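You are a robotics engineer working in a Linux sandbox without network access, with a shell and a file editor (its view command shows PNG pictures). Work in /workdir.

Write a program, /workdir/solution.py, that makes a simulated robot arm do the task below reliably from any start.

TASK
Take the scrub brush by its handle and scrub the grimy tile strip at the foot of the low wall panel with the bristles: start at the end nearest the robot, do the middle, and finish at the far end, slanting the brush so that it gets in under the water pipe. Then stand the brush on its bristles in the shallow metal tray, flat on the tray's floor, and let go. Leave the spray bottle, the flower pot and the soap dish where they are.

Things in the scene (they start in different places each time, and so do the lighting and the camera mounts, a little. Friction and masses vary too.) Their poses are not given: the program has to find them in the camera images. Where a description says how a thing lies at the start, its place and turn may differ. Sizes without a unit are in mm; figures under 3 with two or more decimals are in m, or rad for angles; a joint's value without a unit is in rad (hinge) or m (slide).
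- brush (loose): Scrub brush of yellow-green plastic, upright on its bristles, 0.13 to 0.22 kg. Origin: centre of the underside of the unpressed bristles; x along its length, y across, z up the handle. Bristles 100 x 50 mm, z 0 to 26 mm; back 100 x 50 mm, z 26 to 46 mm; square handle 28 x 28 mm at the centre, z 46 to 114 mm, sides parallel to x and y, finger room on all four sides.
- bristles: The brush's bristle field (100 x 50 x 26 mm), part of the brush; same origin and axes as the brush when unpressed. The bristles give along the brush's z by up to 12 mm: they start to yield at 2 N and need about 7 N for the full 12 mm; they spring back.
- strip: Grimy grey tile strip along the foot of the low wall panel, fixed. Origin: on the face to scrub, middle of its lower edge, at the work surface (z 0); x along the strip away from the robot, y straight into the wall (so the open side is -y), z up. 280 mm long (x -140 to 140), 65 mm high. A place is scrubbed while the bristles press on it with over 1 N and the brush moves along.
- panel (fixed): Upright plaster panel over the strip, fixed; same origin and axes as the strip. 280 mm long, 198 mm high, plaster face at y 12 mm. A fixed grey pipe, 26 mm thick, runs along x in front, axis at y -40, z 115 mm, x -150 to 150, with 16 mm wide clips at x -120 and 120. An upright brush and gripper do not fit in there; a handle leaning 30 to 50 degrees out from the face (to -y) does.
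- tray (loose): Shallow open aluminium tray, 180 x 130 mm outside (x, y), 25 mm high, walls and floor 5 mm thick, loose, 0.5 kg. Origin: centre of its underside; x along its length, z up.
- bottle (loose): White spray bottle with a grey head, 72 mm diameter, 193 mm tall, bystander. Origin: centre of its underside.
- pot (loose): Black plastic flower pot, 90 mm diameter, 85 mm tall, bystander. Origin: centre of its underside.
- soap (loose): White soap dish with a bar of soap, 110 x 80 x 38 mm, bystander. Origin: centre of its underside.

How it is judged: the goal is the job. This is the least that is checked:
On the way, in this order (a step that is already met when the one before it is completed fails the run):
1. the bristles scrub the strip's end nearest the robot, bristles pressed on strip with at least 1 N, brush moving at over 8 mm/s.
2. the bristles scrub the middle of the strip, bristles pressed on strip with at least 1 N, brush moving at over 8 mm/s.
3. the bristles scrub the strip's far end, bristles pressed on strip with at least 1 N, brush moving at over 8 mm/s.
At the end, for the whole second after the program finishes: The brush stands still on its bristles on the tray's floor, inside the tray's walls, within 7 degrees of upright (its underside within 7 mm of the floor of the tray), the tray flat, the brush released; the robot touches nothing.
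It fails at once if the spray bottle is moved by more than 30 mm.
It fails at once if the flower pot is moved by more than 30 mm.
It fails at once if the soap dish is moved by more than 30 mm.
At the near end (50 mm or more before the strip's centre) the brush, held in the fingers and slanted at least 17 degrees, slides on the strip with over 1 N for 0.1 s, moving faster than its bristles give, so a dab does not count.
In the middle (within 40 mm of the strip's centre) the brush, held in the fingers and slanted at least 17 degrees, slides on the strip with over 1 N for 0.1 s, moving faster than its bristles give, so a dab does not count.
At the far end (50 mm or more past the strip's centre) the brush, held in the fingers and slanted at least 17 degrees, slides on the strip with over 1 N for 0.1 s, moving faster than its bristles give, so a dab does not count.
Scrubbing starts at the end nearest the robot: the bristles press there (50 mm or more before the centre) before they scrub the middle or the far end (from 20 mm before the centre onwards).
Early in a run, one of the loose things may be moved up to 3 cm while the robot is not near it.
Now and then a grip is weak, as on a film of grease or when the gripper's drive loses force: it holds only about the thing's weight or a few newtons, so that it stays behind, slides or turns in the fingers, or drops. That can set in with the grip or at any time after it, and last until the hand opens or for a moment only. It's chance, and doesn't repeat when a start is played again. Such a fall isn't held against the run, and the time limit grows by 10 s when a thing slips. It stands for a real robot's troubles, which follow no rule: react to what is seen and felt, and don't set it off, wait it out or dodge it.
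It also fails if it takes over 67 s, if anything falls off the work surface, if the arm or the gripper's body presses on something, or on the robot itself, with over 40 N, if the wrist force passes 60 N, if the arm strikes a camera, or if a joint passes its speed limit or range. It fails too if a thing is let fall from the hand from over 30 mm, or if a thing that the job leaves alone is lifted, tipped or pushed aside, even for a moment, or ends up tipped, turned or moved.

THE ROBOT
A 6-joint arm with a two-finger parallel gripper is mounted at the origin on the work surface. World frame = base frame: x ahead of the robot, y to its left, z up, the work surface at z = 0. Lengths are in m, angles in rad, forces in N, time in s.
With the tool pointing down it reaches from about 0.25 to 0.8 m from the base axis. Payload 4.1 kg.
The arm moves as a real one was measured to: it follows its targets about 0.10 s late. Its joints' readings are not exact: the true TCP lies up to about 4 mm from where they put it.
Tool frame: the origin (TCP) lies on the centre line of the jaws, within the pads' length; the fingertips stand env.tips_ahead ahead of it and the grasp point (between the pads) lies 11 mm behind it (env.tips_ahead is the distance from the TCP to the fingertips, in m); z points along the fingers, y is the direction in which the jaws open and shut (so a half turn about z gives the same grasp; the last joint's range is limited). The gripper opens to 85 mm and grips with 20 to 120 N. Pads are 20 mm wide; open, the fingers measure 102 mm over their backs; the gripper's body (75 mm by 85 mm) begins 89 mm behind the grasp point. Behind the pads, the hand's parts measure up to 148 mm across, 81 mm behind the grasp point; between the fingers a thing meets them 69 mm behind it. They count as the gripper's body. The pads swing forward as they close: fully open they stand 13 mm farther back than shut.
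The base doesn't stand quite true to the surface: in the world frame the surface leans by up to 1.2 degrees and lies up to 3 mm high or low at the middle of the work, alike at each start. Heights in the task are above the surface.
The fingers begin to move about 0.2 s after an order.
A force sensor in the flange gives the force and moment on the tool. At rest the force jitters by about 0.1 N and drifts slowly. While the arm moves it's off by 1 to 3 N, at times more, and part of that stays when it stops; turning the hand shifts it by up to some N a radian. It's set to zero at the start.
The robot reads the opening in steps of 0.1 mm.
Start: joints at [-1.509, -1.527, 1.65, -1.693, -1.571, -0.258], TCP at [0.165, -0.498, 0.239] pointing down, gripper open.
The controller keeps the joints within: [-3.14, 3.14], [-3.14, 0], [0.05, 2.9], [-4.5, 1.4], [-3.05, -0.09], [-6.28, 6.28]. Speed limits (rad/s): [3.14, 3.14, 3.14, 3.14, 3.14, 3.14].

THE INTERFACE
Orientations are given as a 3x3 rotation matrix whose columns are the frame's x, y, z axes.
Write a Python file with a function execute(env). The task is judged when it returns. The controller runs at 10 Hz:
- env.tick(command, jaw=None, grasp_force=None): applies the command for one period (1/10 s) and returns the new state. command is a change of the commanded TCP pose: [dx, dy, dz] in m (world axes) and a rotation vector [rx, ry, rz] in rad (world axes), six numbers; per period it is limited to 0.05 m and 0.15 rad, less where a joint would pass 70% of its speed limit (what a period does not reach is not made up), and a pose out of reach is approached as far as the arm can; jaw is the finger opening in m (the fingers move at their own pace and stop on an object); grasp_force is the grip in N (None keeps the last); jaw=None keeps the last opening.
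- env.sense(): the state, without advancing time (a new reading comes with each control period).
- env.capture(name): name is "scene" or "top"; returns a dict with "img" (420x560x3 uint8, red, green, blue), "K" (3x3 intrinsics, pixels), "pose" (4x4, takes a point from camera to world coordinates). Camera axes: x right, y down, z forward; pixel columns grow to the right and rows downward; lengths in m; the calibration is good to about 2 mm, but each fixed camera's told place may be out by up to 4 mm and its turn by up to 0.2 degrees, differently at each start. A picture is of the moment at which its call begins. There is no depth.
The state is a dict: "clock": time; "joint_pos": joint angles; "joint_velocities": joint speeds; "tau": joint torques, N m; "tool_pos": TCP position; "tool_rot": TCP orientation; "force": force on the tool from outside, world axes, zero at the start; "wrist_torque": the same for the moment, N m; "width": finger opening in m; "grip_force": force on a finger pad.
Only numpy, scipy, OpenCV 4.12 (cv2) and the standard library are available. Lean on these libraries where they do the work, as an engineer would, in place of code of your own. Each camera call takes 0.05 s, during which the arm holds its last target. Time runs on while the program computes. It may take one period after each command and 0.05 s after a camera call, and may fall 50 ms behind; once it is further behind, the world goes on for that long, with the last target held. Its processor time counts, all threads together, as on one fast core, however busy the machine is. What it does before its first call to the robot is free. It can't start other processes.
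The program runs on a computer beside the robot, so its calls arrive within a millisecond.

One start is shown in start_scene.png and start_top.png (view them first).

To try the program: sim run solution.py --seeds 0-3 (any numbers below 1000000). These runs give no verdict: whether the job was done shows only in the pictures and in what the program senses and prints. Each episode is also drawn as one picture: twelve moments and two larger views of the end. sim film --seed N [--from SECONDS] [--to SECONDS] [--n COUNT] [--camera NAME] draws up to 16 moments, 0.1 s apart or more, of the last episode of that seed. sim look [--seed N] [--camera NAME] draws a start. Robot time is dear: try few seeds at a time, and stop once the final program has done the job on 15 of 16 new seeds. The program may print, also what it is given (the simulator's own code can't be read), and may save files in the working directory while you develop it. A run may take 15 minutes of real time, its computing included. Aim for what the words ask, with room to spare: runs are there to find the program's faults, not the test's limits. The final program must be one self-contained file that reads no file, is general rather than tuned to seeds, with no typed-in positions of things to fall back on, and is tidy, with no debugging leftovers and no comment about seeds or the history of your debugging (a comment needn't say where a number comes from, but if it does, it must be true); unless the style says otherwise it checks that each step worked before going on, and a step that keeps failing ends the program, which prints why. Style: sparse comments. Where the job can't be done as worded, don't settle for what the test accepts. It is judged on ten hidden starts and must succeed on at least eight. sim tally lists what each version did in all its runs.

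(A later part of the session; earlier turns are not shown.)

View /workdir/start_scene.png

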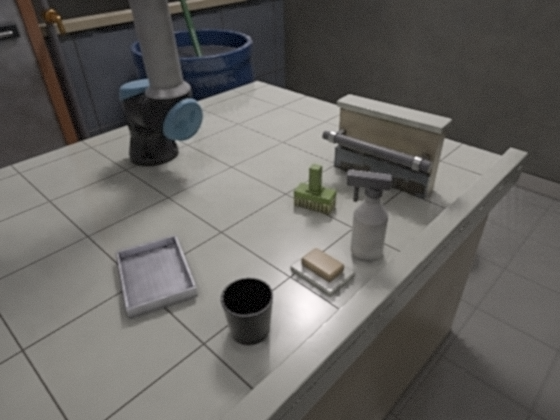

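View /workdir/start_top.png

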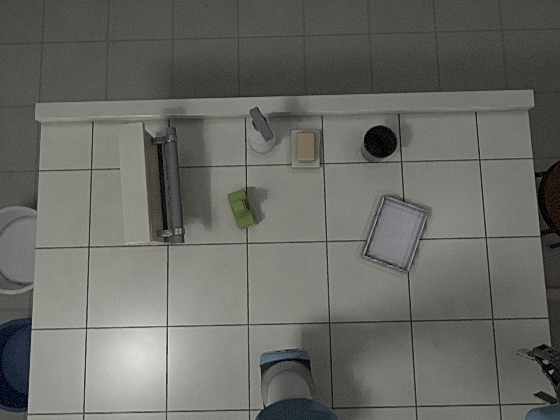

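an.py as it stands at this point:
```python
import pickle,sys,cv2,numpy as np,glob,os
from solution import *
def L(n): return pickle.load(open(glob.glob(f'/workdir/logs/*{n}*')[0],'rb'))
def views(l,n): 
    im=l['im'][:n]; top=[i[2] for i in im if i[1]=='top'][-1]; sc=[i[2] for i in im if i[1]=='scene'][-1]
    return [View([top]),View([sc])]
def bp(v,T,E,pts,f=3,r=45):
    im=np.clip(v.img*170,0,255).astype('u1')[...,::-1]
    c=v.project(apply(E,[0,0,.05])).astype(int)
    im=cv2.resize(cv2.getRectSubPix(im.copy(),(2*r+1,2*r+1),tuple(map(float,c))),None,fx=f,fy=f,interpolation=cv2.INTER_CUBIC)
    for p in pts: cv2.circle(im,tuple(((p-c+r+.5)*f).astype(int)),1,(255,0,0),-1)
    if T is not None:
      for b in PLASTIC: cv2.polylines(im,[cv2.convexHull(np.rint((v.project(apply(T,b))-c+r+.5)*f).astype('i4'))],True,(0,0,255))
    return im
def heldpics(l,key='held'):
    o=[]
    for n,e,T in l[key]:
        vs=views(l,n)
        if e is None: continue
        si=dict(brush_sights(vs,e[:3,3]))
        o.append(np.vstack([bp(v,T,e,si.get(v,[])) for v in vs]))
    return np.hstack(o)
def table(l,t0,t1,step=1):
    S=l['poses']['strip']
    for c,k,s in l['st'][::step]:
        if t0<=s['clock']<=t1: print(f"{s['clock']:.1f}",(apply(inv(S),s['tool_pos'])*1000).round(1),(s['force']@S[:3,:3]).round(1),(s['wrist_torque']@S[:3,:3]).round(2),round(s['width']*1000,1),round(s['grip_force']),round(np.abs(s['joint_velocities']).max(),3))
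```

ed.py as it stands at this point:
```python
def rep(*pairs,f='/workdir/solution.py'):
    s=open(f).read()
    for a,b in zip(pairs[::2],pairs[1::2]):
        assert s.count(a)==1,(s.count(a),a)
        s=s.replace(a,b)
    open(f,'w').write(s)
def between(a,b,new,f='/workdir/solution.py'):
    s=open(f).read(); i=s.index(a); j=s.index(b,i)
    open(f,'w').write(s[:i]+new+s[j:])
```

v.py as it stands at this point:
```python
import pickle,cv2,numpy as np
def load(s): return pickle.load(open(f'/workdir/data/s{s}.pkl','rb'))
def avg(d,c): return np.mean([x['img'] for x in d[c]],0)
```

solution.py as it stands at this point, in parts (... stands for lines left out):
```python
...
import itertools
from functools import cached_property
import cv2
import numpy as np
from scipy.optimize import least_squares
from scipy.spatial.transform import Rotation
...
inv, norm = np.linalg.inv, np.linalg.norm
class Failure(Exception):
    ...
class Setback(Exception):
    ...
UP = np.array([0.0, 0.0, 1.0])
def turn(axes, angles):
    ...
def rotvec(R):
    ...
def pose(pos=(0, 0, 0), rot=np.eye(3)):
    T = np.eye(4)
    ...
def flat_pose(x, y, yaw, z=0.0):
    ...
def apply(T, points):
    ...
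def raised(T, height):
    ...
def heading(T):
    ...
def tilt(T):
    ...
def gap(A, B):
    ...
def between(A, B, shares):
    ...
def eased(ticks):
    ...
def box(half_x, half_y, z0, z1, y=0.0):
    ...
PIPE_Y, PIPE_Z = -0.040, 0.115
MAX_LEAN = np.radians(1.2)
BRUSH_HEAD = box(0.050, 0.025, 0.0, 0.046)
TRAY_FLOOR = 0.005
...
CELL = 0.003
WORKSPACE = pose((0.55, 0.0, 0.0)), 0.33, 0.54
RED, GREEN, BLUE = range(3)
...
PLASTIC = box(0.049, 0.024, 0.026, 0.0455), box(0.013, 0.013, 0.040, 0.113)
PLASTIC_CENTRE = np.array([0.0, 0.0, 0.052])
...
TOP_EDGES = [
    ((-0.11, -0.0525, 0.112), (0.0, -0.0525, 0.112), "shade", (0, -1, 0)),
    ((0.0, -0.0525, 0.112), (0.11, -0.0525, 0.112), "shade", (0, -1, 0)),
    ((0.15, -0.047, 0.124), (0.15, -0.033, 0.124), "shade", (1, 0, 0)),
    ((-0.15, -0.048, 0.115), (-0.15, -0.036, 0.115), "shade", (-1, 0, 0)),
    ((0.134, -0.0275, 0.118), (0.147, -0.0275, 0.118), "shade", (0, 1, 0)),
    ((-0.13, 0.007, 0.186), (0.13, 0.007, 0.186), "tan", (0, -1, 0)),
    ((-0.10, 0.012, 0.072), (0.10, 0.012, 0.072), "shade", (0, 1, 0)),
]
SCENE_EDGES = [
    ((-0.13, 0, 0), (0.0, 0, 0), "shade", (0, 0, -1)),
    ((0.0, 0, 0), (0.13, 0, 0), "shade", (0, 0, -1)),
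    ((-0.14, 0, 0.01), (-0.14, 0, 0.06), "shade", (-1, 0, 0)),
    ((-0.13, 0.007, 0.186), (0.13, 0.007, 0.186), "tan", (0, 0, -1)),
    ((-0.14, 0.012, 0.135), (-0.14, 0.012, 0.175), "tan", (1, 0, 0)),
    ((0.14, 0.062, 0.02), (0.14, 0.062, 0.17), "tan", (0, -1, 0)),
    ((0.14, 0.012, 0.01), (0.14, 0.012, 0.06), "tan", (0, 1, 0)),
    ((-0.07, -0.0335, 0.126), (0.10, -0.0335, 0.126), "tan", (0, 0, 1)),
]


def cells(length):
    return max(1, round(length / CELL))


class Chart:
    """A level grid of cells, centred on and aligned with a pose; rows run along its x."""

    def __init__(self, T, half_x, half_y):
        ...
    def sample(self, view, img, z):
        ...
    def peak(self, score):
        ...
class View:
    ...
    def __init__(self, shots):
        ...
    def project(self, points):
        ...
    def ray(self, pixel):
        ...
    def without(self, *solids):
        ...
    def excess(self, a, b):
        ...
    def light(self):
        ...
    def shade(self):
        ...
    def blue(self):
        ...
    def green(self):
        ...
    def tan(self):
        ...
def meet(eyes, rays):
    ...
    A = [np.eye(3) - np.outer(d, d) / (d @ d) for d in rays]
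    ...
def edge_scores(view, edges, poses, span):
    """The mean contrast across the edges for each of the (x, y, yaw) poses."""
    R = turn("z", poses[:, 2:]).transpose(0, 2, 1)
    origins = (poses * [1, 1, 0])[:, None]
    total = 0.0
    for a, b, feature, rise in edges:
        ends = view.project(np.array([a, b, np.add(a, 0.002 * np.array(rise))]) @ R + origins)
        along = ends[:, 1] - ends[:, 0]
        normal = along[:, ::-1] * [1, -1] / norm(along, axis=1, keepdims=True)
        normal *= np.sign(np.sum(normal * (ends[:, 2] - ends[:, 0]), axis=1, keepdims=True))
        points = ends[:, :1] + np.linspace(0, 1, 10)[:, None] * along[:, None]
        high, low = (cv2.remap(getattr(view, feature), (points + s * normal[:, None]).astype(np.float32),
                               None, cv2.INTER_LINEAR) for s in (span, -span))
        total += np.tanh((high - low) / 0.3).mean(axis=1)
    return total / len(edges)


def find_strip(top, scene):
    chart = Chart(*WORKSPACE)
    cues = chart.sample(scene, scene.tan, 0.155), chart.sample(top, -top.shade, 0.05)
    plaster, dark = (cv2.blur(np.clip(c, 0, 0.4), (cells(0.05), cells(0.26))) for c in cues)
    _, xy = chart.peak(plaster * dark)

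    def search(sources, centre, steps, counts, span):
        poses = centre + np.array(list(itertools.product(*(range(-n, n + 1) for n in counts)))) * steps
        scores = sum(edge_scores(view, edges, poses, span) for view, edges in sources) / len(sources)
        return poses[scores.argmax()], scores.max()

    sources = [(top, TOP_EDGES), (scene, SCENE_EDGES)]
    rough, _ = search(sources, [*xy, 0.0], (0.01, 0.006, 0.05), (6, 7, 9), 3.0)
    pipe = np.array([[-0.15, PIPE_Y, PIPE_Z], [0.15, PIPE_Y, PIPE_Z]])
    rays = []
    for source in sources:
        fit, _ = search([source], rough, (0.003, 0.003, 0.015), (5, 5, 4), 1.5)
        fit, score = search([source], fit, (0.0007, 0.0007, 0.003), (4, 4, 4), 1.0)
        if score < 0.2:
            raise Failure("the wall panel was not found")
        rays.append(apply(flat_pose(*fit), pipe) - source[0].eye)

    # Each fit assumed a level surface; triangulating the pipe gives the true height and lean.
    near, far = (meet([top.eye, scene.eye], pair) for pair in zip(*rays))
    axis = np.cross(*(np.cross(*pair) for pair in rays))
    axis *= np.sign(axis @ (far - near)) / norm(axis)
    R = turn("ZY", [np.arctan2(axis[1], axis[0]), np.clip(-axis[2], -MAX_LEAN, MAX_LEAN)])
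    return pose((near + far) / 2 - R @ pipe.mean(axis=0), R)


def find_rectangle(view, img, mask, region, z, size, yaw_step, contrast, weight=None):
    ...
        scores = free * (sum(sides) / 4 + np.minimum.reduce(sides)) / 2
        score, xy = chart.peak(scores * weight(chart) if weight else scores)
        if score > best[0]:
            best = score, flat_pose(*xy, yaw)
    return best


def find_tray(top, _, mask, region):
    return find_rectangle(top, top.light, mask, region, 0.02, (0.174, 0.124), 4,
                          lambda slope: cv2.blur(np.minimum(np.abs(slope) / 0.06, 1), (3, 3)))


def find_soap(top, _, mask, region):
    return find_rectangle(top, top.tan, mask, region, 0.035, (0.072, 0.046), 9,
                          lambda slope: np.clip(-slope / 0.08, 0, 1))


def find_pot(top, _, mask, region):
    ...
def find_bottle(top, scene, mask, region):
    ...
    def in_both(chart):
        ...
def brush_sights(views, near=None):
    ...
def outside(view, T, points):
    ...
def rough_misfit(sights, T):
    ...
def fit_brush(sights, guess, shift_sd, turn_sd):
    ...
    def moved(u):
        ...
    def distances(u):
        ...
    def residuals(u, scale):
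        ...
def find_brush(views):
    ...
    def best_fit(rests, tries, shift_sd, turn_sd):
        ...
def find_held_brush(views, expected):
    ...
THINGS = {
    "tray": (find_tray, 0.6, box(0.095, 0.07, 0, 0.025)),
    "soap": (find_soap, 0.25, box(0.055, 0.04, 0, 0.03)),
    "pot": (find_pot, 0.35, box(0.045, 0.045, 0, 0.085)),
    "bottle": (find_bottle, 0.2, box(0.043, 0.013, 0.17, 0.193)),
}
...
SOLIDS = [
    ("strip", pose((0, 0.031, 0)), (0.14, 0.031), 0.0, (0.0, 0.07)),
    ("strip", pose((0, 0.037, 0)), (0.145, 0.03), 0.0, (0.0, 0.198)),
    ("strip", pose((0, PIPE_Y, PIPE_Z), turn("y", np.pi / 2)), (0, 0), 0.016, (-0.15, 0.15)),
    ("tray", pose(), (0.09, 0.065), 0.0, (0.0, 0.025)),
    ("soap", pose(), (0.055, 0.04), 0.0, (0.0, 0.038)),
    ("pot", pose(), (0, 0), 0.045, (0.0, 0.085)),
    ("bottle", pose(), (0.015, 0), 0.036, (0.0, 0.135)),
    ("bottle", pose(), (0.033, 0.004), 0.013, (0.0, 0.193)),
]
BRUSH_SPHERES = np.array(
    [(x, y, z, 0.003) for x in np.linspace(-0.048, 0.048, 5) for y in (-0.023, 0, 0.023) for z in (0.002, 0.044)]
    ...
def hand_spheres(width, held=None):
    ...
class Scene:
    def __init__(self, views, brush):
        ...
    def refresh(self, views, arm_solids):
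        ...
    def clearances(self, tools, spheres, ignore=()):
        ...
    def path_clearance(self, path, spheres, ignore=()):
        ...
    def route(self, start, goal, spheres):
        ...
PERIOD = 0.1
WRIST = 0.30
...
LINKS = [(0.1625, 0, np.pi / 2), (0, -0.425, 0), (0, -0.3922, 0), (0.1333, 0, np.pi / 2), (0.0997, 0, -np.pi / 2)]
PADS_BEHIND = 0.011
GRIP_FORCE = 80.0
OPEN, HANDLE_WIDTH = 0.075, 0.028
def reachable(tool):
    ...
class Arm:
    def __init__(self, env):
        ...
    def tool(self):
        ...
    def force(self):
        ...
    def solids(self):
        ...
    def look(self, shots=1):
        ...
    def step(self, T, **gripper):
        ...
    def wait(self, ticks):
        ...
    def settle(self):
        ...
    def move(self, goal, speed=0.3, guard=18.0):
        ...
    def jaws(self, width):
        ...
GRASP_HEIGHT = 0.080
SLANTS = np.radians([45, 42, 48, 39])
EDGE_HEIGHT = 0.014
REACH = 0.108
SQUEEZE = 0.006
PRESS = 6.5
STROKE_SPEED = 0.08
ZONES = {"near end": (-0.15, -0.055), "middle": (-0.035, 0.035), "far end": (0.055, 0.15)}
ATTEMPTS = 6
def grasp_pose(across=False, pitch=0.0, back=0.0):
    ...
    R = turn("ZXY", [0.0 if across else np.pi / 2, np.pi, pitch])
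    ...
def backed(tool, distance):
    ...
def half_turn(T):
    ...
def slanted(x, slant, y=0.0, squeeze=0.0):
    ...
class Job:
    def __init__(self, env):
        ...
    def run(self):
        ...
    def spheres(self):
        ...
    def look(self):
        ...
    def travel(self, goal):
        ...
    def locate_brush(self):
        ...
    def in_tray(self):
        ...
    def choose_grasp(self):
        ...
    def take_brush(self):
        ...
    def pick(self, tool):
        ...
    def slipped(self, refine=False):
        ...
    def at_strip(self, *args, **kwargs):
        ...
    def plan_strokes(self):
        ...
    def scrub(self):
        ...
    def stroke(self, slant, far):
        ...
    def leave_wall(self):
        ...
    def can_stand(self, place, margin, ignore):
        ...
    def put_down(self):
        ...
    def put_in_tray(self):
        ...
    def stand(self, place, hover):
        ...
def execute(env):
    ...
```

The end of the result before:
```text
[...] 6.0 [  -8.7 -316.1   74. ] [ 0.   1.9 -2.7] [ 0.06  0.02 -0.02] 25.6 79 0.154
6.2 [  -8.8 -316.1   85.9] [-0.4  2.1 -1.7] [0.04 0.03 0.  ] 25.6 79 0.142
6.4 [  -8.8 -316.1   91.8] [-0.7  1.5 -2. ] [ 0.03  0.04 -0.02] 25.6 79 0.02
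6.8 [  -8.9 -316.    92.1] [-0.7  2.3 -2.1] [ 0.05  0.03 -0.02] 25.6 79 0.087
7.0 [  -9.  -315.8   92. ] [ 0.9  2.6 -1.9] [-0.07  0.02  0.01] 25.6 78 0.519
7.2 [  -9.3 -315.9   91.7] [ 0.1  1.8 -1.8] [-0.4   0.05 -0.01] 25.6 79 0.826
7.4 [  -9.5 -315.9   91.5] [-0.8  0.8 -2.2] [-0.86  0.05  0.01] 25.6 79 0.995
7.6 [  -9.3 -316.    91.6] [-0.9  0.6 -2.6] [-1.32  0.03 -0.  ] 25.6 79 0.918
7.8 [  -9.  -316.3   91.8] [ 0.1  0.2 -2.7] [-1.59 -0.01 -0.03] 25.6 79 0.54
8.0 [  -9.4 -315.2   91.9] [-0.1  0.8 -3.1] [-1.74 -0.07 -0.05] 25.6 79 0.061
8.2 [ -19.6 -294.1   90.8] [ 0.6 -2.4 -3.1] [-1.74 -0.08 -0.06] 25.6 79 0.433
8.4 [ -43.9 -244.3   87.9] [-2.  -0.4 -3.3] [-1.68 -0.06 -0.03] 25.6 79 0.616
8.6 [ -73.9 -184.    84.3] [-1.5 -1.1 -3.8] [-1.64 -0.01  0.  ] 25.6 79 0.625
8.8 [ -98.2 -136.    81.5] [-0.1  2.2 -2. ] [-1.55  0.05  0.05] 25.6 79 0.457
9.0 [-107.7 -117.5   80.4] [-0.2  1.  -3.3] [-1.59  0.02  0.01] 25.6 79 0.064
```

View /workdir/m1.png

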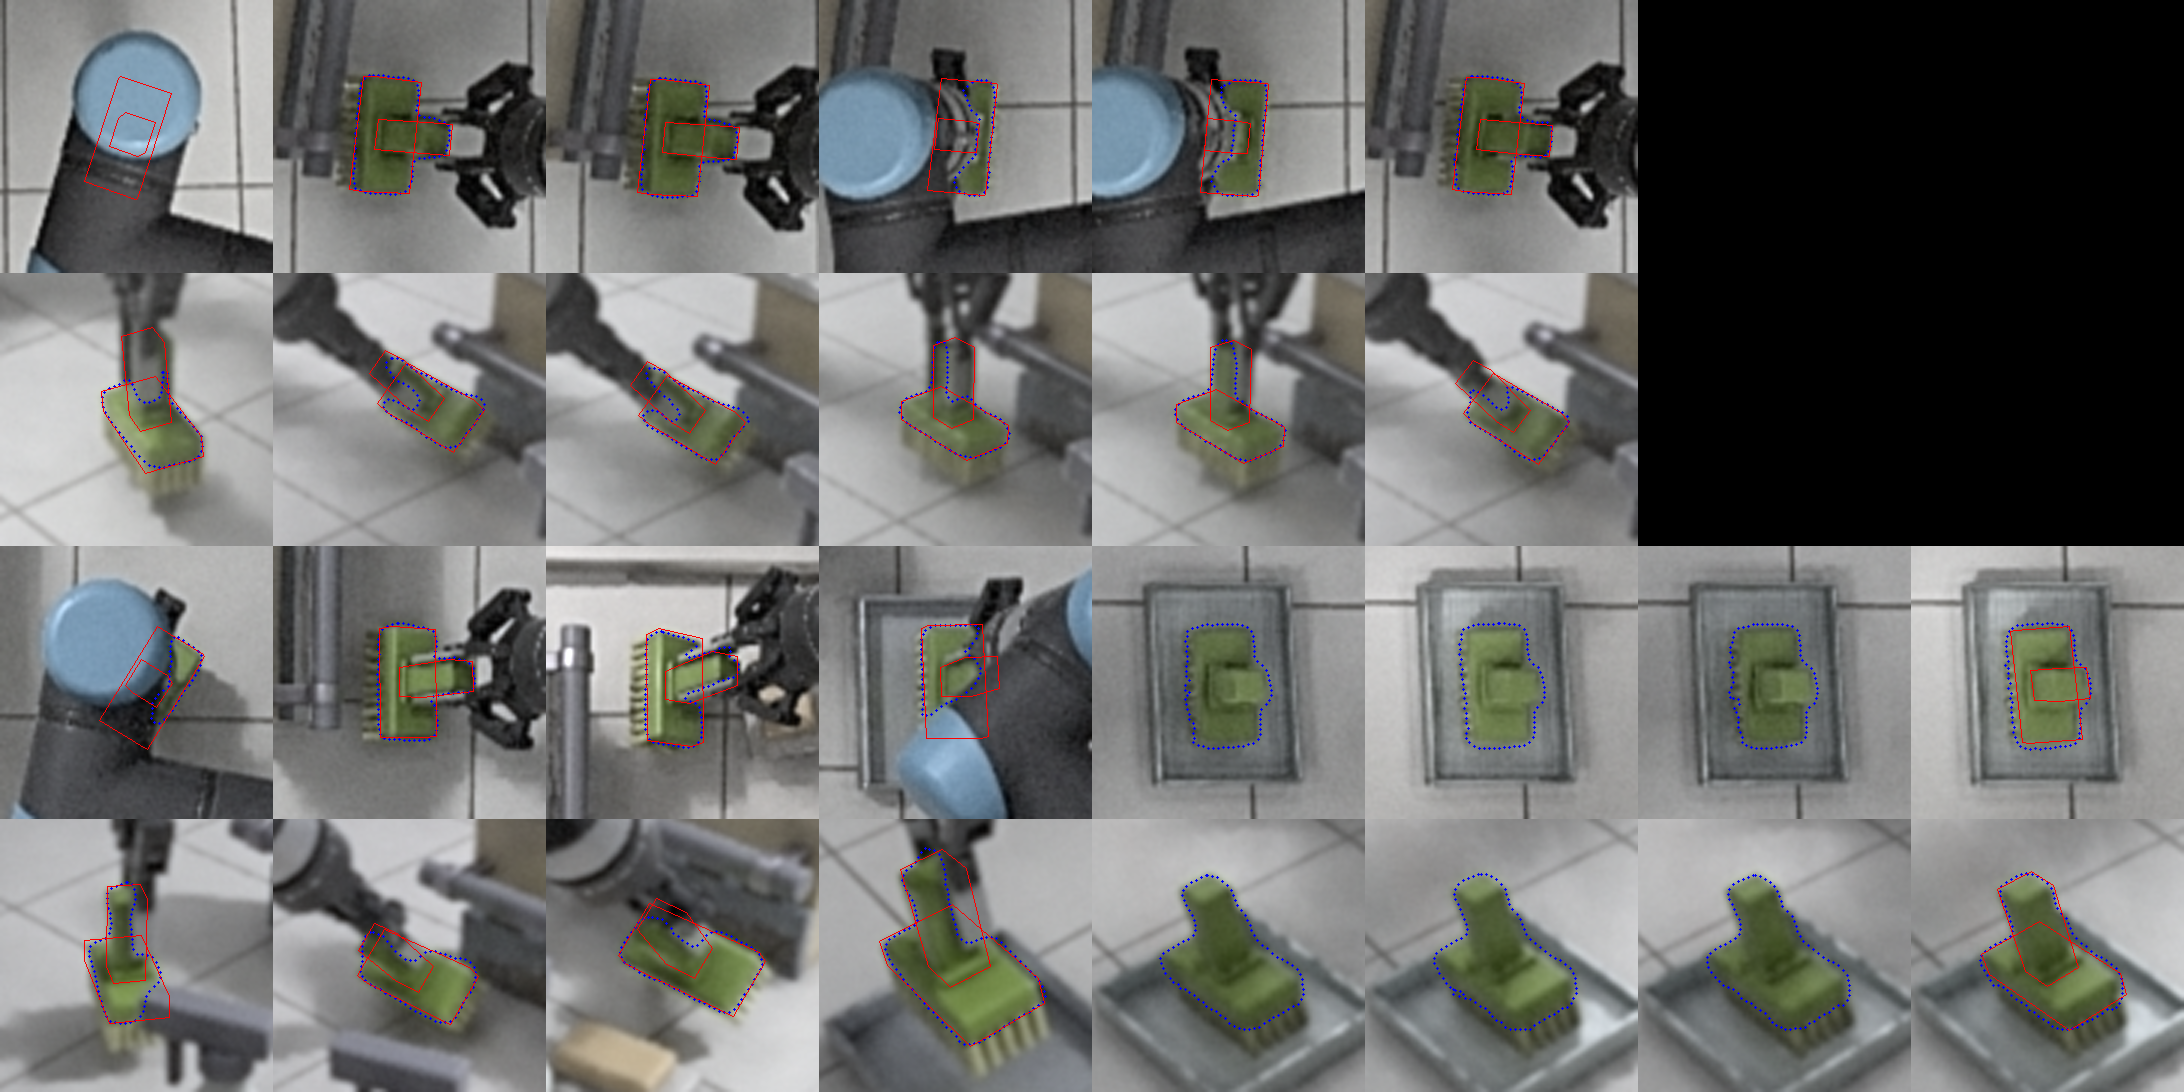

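```bash
cd /workdir; sim film --seed 4 --from 3.2 --to 6.2 --n 16 --camera scene; python3 -c "
from an import *
for n in (150340566281,143401484003):
  l=L(n)
  for k,T,_ in l['free'][:2]: print(k,T[:3,3].round(4),np.degrees(heading(T)).round(1))
  for k,e,T in l['held'][:2]: print(k,e[:3,3].round(4),T[:3,3].round(4))
  print([ (s['clock'],s['tool_pos'].round(4)) for c,k,s in l['st'] if 5.45<s['clock']<5.55])
"
```

```text
picture: /workdir/pics/part_0_4.png
4 [ 0.498  -0.0145  0.0041] -19.2
6 [ 0.4981 -0.0143  0.0031] -19.7
10 [ 0.498  -0.0143  0.028 ] [ 0.5023 -0.0017  0.0286]
12 [0.429  0.2445 0.0378] [0.4304 0.2558 0.0476]
[(5.5333, array([ 0.4982, -0.0142,  0.0721]))]
4 [0.488  0.0419 0.0025] -30.3
6 [0.488  0.042  0.0024] 149.7
10 [0.4879 0.042  0.0272] [0.4843 0.0293 0.0265]
12 [0.4716 0.1932 0.0359] [0.4736 0.188  0.0264]
[(5.5083, array([0.4884, 0.0427, 0.0714]))]
```

View /workdir/pics/part_0_4.png

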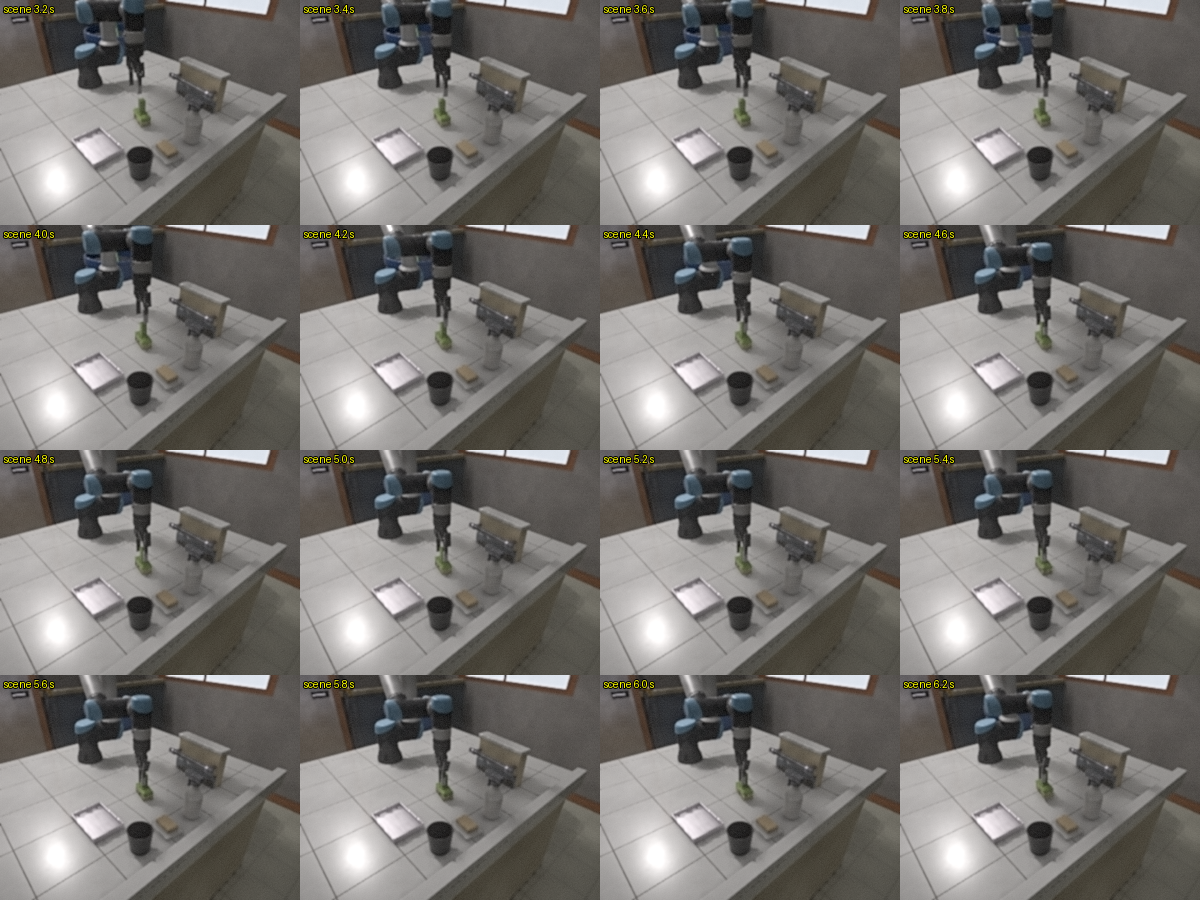

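```bash
cd /workdir; python3 - <<'E'
from ed import *
between('def find_tray','def find_soap','''def find_tray(top, scene, mask, region):
    """Searches the top view, then refines on the rim, which is where the two views agree."""
    score, rough = find_rectangle(top, top.light, mask, region, 0.02, (0.174, 0.124), 6,
                                  lambda slope: cv2.blur(np.minimum(np.abs(slope) / 0.06, 1), (3, 3)))
    sources = [(top, RIM_EDGES), (scene, RIM_EDGES)]
    fit, _ = search(sources, [*rough[:2, 3], heading(rough)], (0.003, 0.003, 0.03), (8, 8, 3), 1.0)
    return score, flat_pose(*fit)


''')
rep('''    def search(sources, centre, steps, counts, span):
        poses = centre + np.array(list(itertools.product(*(range(-n, n + 1) for n in counts)))) * steps
        scores = sum(edge_scores(view, edges, poses, span) for view, edges in sources) / len(sources)
        return poses[scores.argmax()], scores.max()

''','',
'def find_strip(','''def search(sources, centre, steps, counts, span):
    """The best (x, y, yaw) on a grid for some (view, edges) pairs, and its score."""
    poses = centre + np.array(list(itertools.product(*(range(-n, n + 1) for n in counts)))) * steps
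    scores = sum(edge_scores(view, edges, poses, span) for view, edges in sources) / len(sources)
    return poses[scores.argmax()], scores.max()


def find_strip(''',
'''        total += np.tanh((high - low) / 0.3).mean(axis=1)
''','''        contrast = np.tanh((high - low) / 0.3).mean(axis=1)
        total += np.sqrt(np.abs(contrast)) if feature == "light" else contrast
''',
'''

def cells(length)''','''# The inner and outer edges of the tray's rim; bare metal may be lighter or darker than its ground.
RIM_EDGES = [edge for x, y in ((0.09, 0.065), (0.085, 0.06)) for side in (-1, 1) for edge in (
    ((-0.08, side * y, 0.025), (0.08, side * y, 0.025), "light", (0, side, 0)),
    ((side * x, -0.055, 0.025), (side * x, 0.055, 0.025), "light", (side, 0, 0)))]


def cells(length)''')
E
cat > t5.py <<'E'
from an import *
from v import load
import time
sets=[]
for s in range(30):
    d=load(s); sets.append([View(d['top'][:1]),View(d['scene'][:1])])
for f in sorted(glob.glob('logs/*'))[:7]:
    l=pickle.load(open(f,'rb')); sets+= [views(l,len(l['im']))]
for n in (150340566281,136560159480,174712599058): sets.append(views(L(n),12))
o=[]
for vs in sets:
    t=time.process_time(); sc,T=find_tray(*vs,vs[0].without(),(pose((.48,-.3,0)),.25,.25)); print(round(sc,2),round(time.process_time()-t,2),end=' | ')
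    r=[]
    for v,R,f in zip(vs,(45,67),(2.1,1.41)):
        c=v.project(apply(T,[0,0,.02])); im=cv2.getRectSubPix(np.clip(v.img[...,::-1]*170,0,255).astype('u1'),(2*R+1,)*2,tuple(map(float,c)))
        im=cv2.resize(im,(190,190),interpolation=cv2.INTER_CUBIC); f=190/(2*R+1)
        for p in (v.project(apply(T,box(.09,.065,.025,.025)))-c+R+.5)*f: cv2.circle(im,tuple(p.round().astype(int)),2,(0,0,255),-1)
        r.append(im)
    o.append(np.hstack(r))
cv2.imwrite('m1.png',np.vstack([np.hstack(o[i:i+5]) for i in range(0,40,5)]))
E
python3 t5.py
```

View /workdir/m1.png

```text
0.84 0.1 | 0.9 0.1 | 0.84 0.11 | 0.9 0.11 | 0.9 0.1 | 0.87 0.1 | 0.8 0.1 | 0.89 0.1 | 0.9 0.1 | 0.89 0.11 | 0.78 0.1 | 0.84 0.1 | 0.87 0.1 | 0.85 0.1 | 0.92 0.1 | 0.93 0.1 | 0.91 0.1 | 0.82 0.1 | 0.84 0.11 | 0.83 0.1 | 0.83 0.1 | 0.84 0.1 | 0.9 0.1 | 0.79 0.1 | 0.9 0.11 | 0.92 0.1 | 0.75 0.09 | 0.87 0.1 | 0.92 0.1 | 0.86 0.1 | 0.86 0.09 | 0.84 0.1 | 0.76 0.1 | 0.86 0.1 | 0.88 0.1 | 0.85 0.1 | 0.86 0.1 | 0.88 0.14 | 0.84 0.1 | 0.8 0.1 |
```

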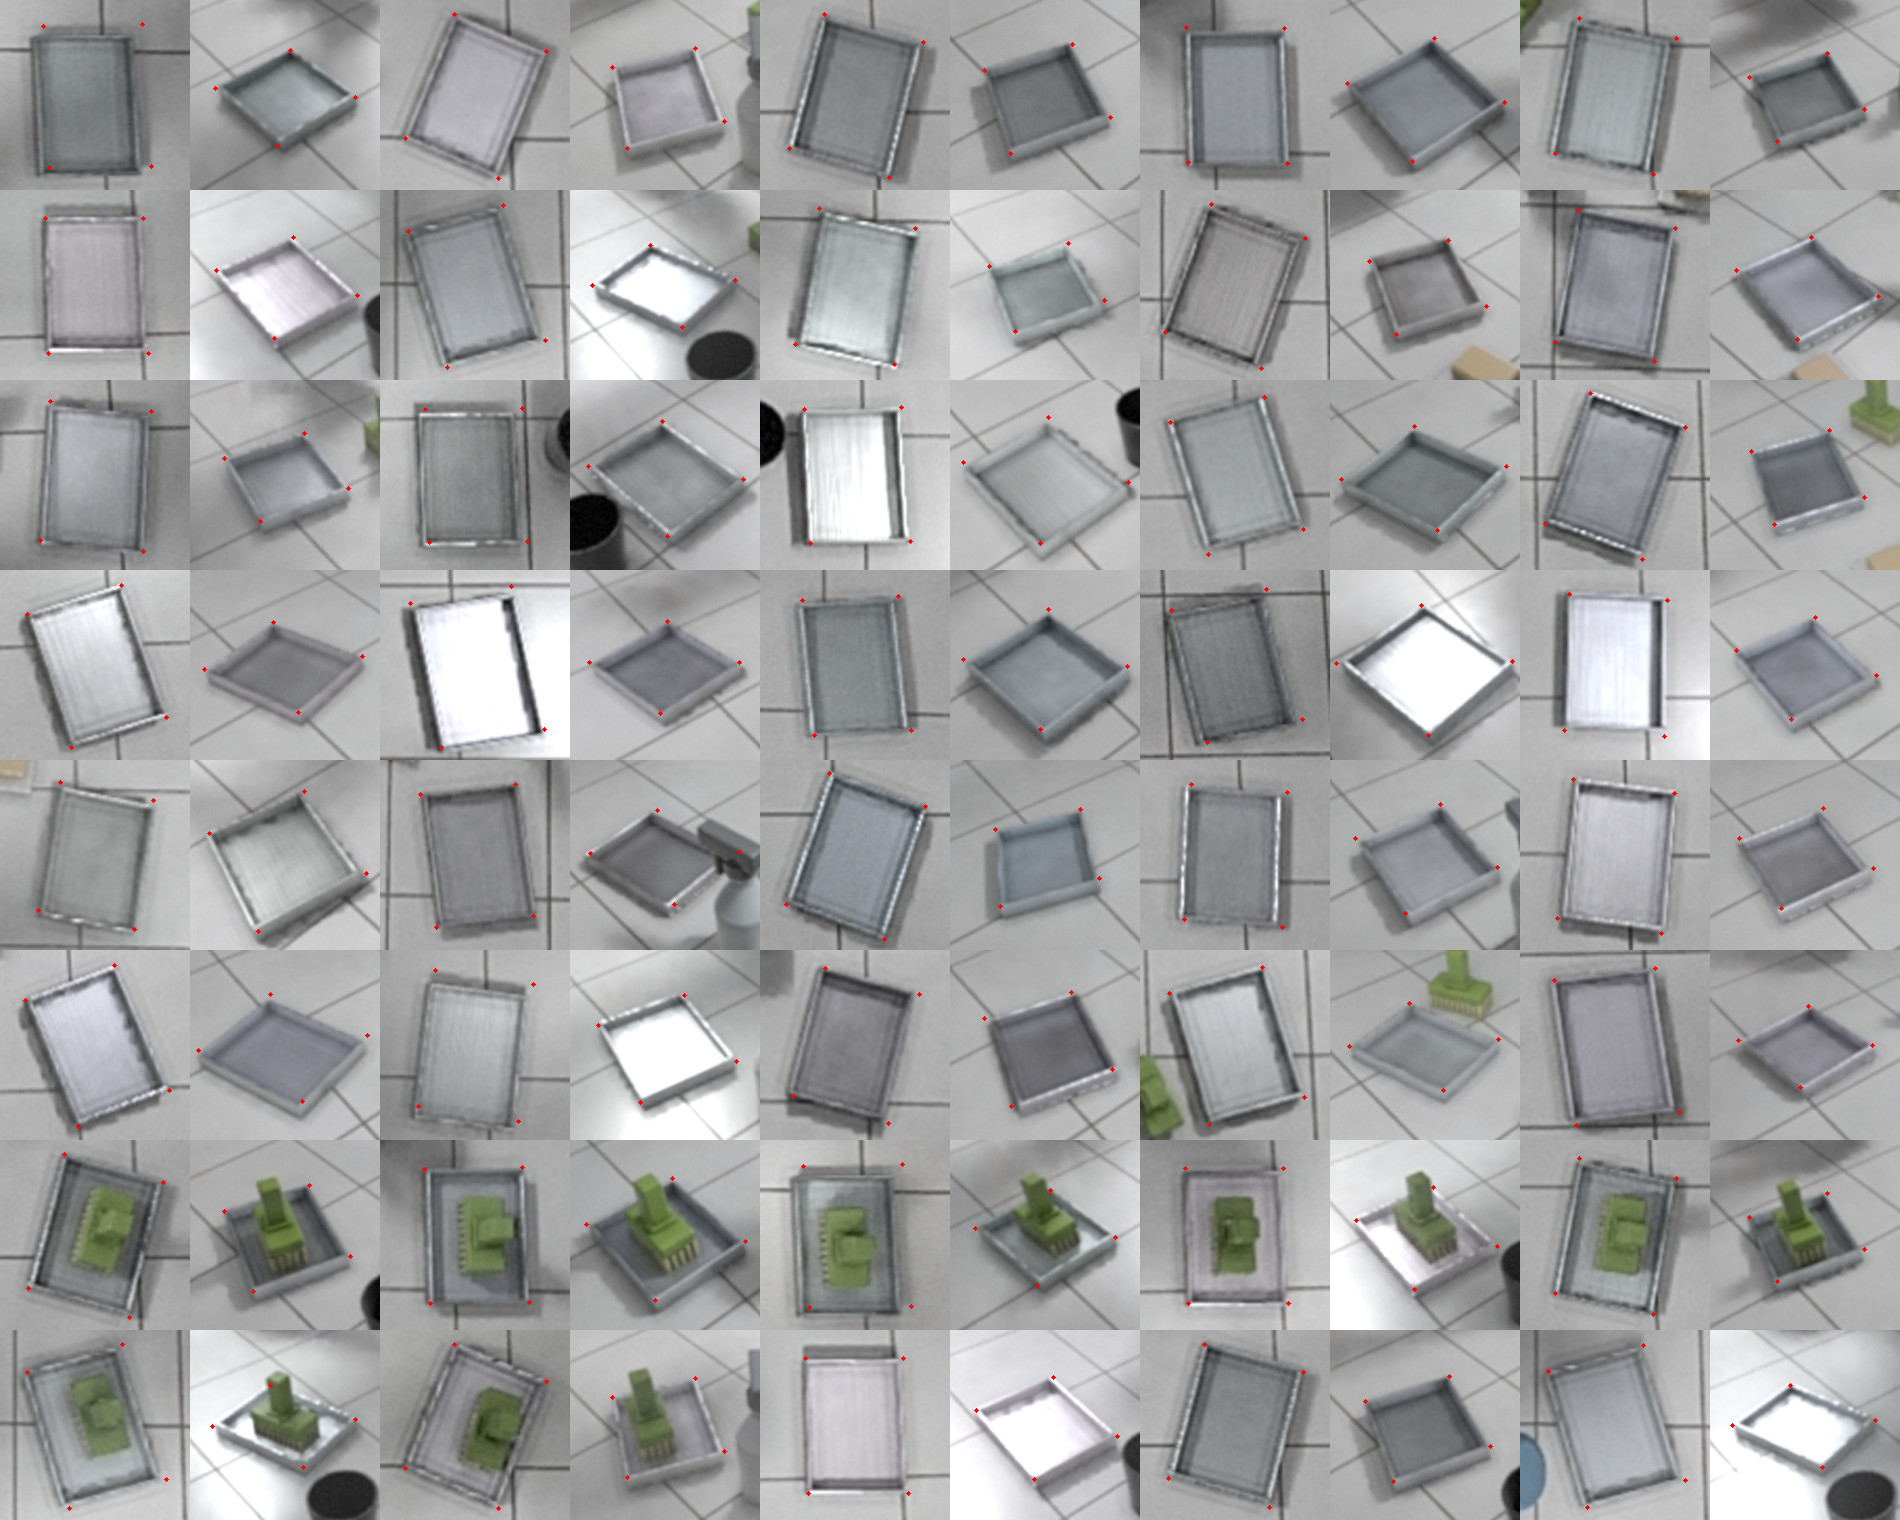

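```bash
cd /workdir; python3 - <<'E'
from ed import *
rep('''    """The mean contrast across the edges for each of the (x, y, yaw) poses."""
    R = turn("z", poses[:, 2:]).transpose(0, 2, 1)
    origins = (poses * [1, 1, 0])[:, None]
''','''    """The mean contrast across the edges for each of the (x, y, yaw, z) poses."""
    R = turn("z", poses[:, 2:3]).transpose(0, 2, 1)
    origins = poses[:, None, [0, 1, 3]]
''','The best (x, y, yaw) on','The best (x, y, yaw, z) on',
'[*xy, 0.0], (0.01, 0.006, 0.05), (6, 7, 9)','[*xy, 0, 0], (0.01, 0.006, 0.05, 0), (6, 7, 9, 0)',
'(0.003, 0.003, 0.015), (5, 5, 4)','(0.003, 0.003, 0.015, 0), (5, 5, 4, 0)',
'(0.0007, 0.0007, 0.003), (4, 4, 4)','(0.0007, 0.0007, 0.003, 0), (4, 4, 4, 0)',
'heading(rough)], (0.003, 0.003, 0.03), (8, 8, 3), 1.0)','heading(rough), 0], (0.003, 0.003, 0.035, 0.0035), (5, 5, 2, 3), 1.0)',
'''        total += np.sqrt(np.abs(contrast)) if feature == "light" else contrast
''','''        total += np.abs(contrast) if feature == "light" else contrast
''')
E
sed -i 's/print(round(sc,2),/print(round(T[2,3]*1000),/' t5.py; python3 t5.py
```

View /workdir/m1.png

```text
-10 0.13 | -7 0.13 | -10 0.13 | -7 0.13 | -7 0.13 | 0 0.13 | 0 0.13 | -7 0.13 | -7 0.13 | -7 0.13 | -10 0.13 | -10 0.13 | -4 0.13 | -7 0.13 | -7 0.13 | -4 0.13 | -7 0.13 | -10 0.13 | -10 0.13 | -10 0.13 | -7 0.13 | -7 0.13 | -7 0.13 | -7 0.13 | -7 0.13 | -7 0.13 | -10 0.13 | -10 0.13 | 0 0.13 | -10 0.13 | -4 0.13 | -10 0.14 | -10 0.13 | -7 0.13 | -7 0.13 | -4 0.13 | -7 0.13 | 0 0.13 | -4 0.13 | -4 0.13 |
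```

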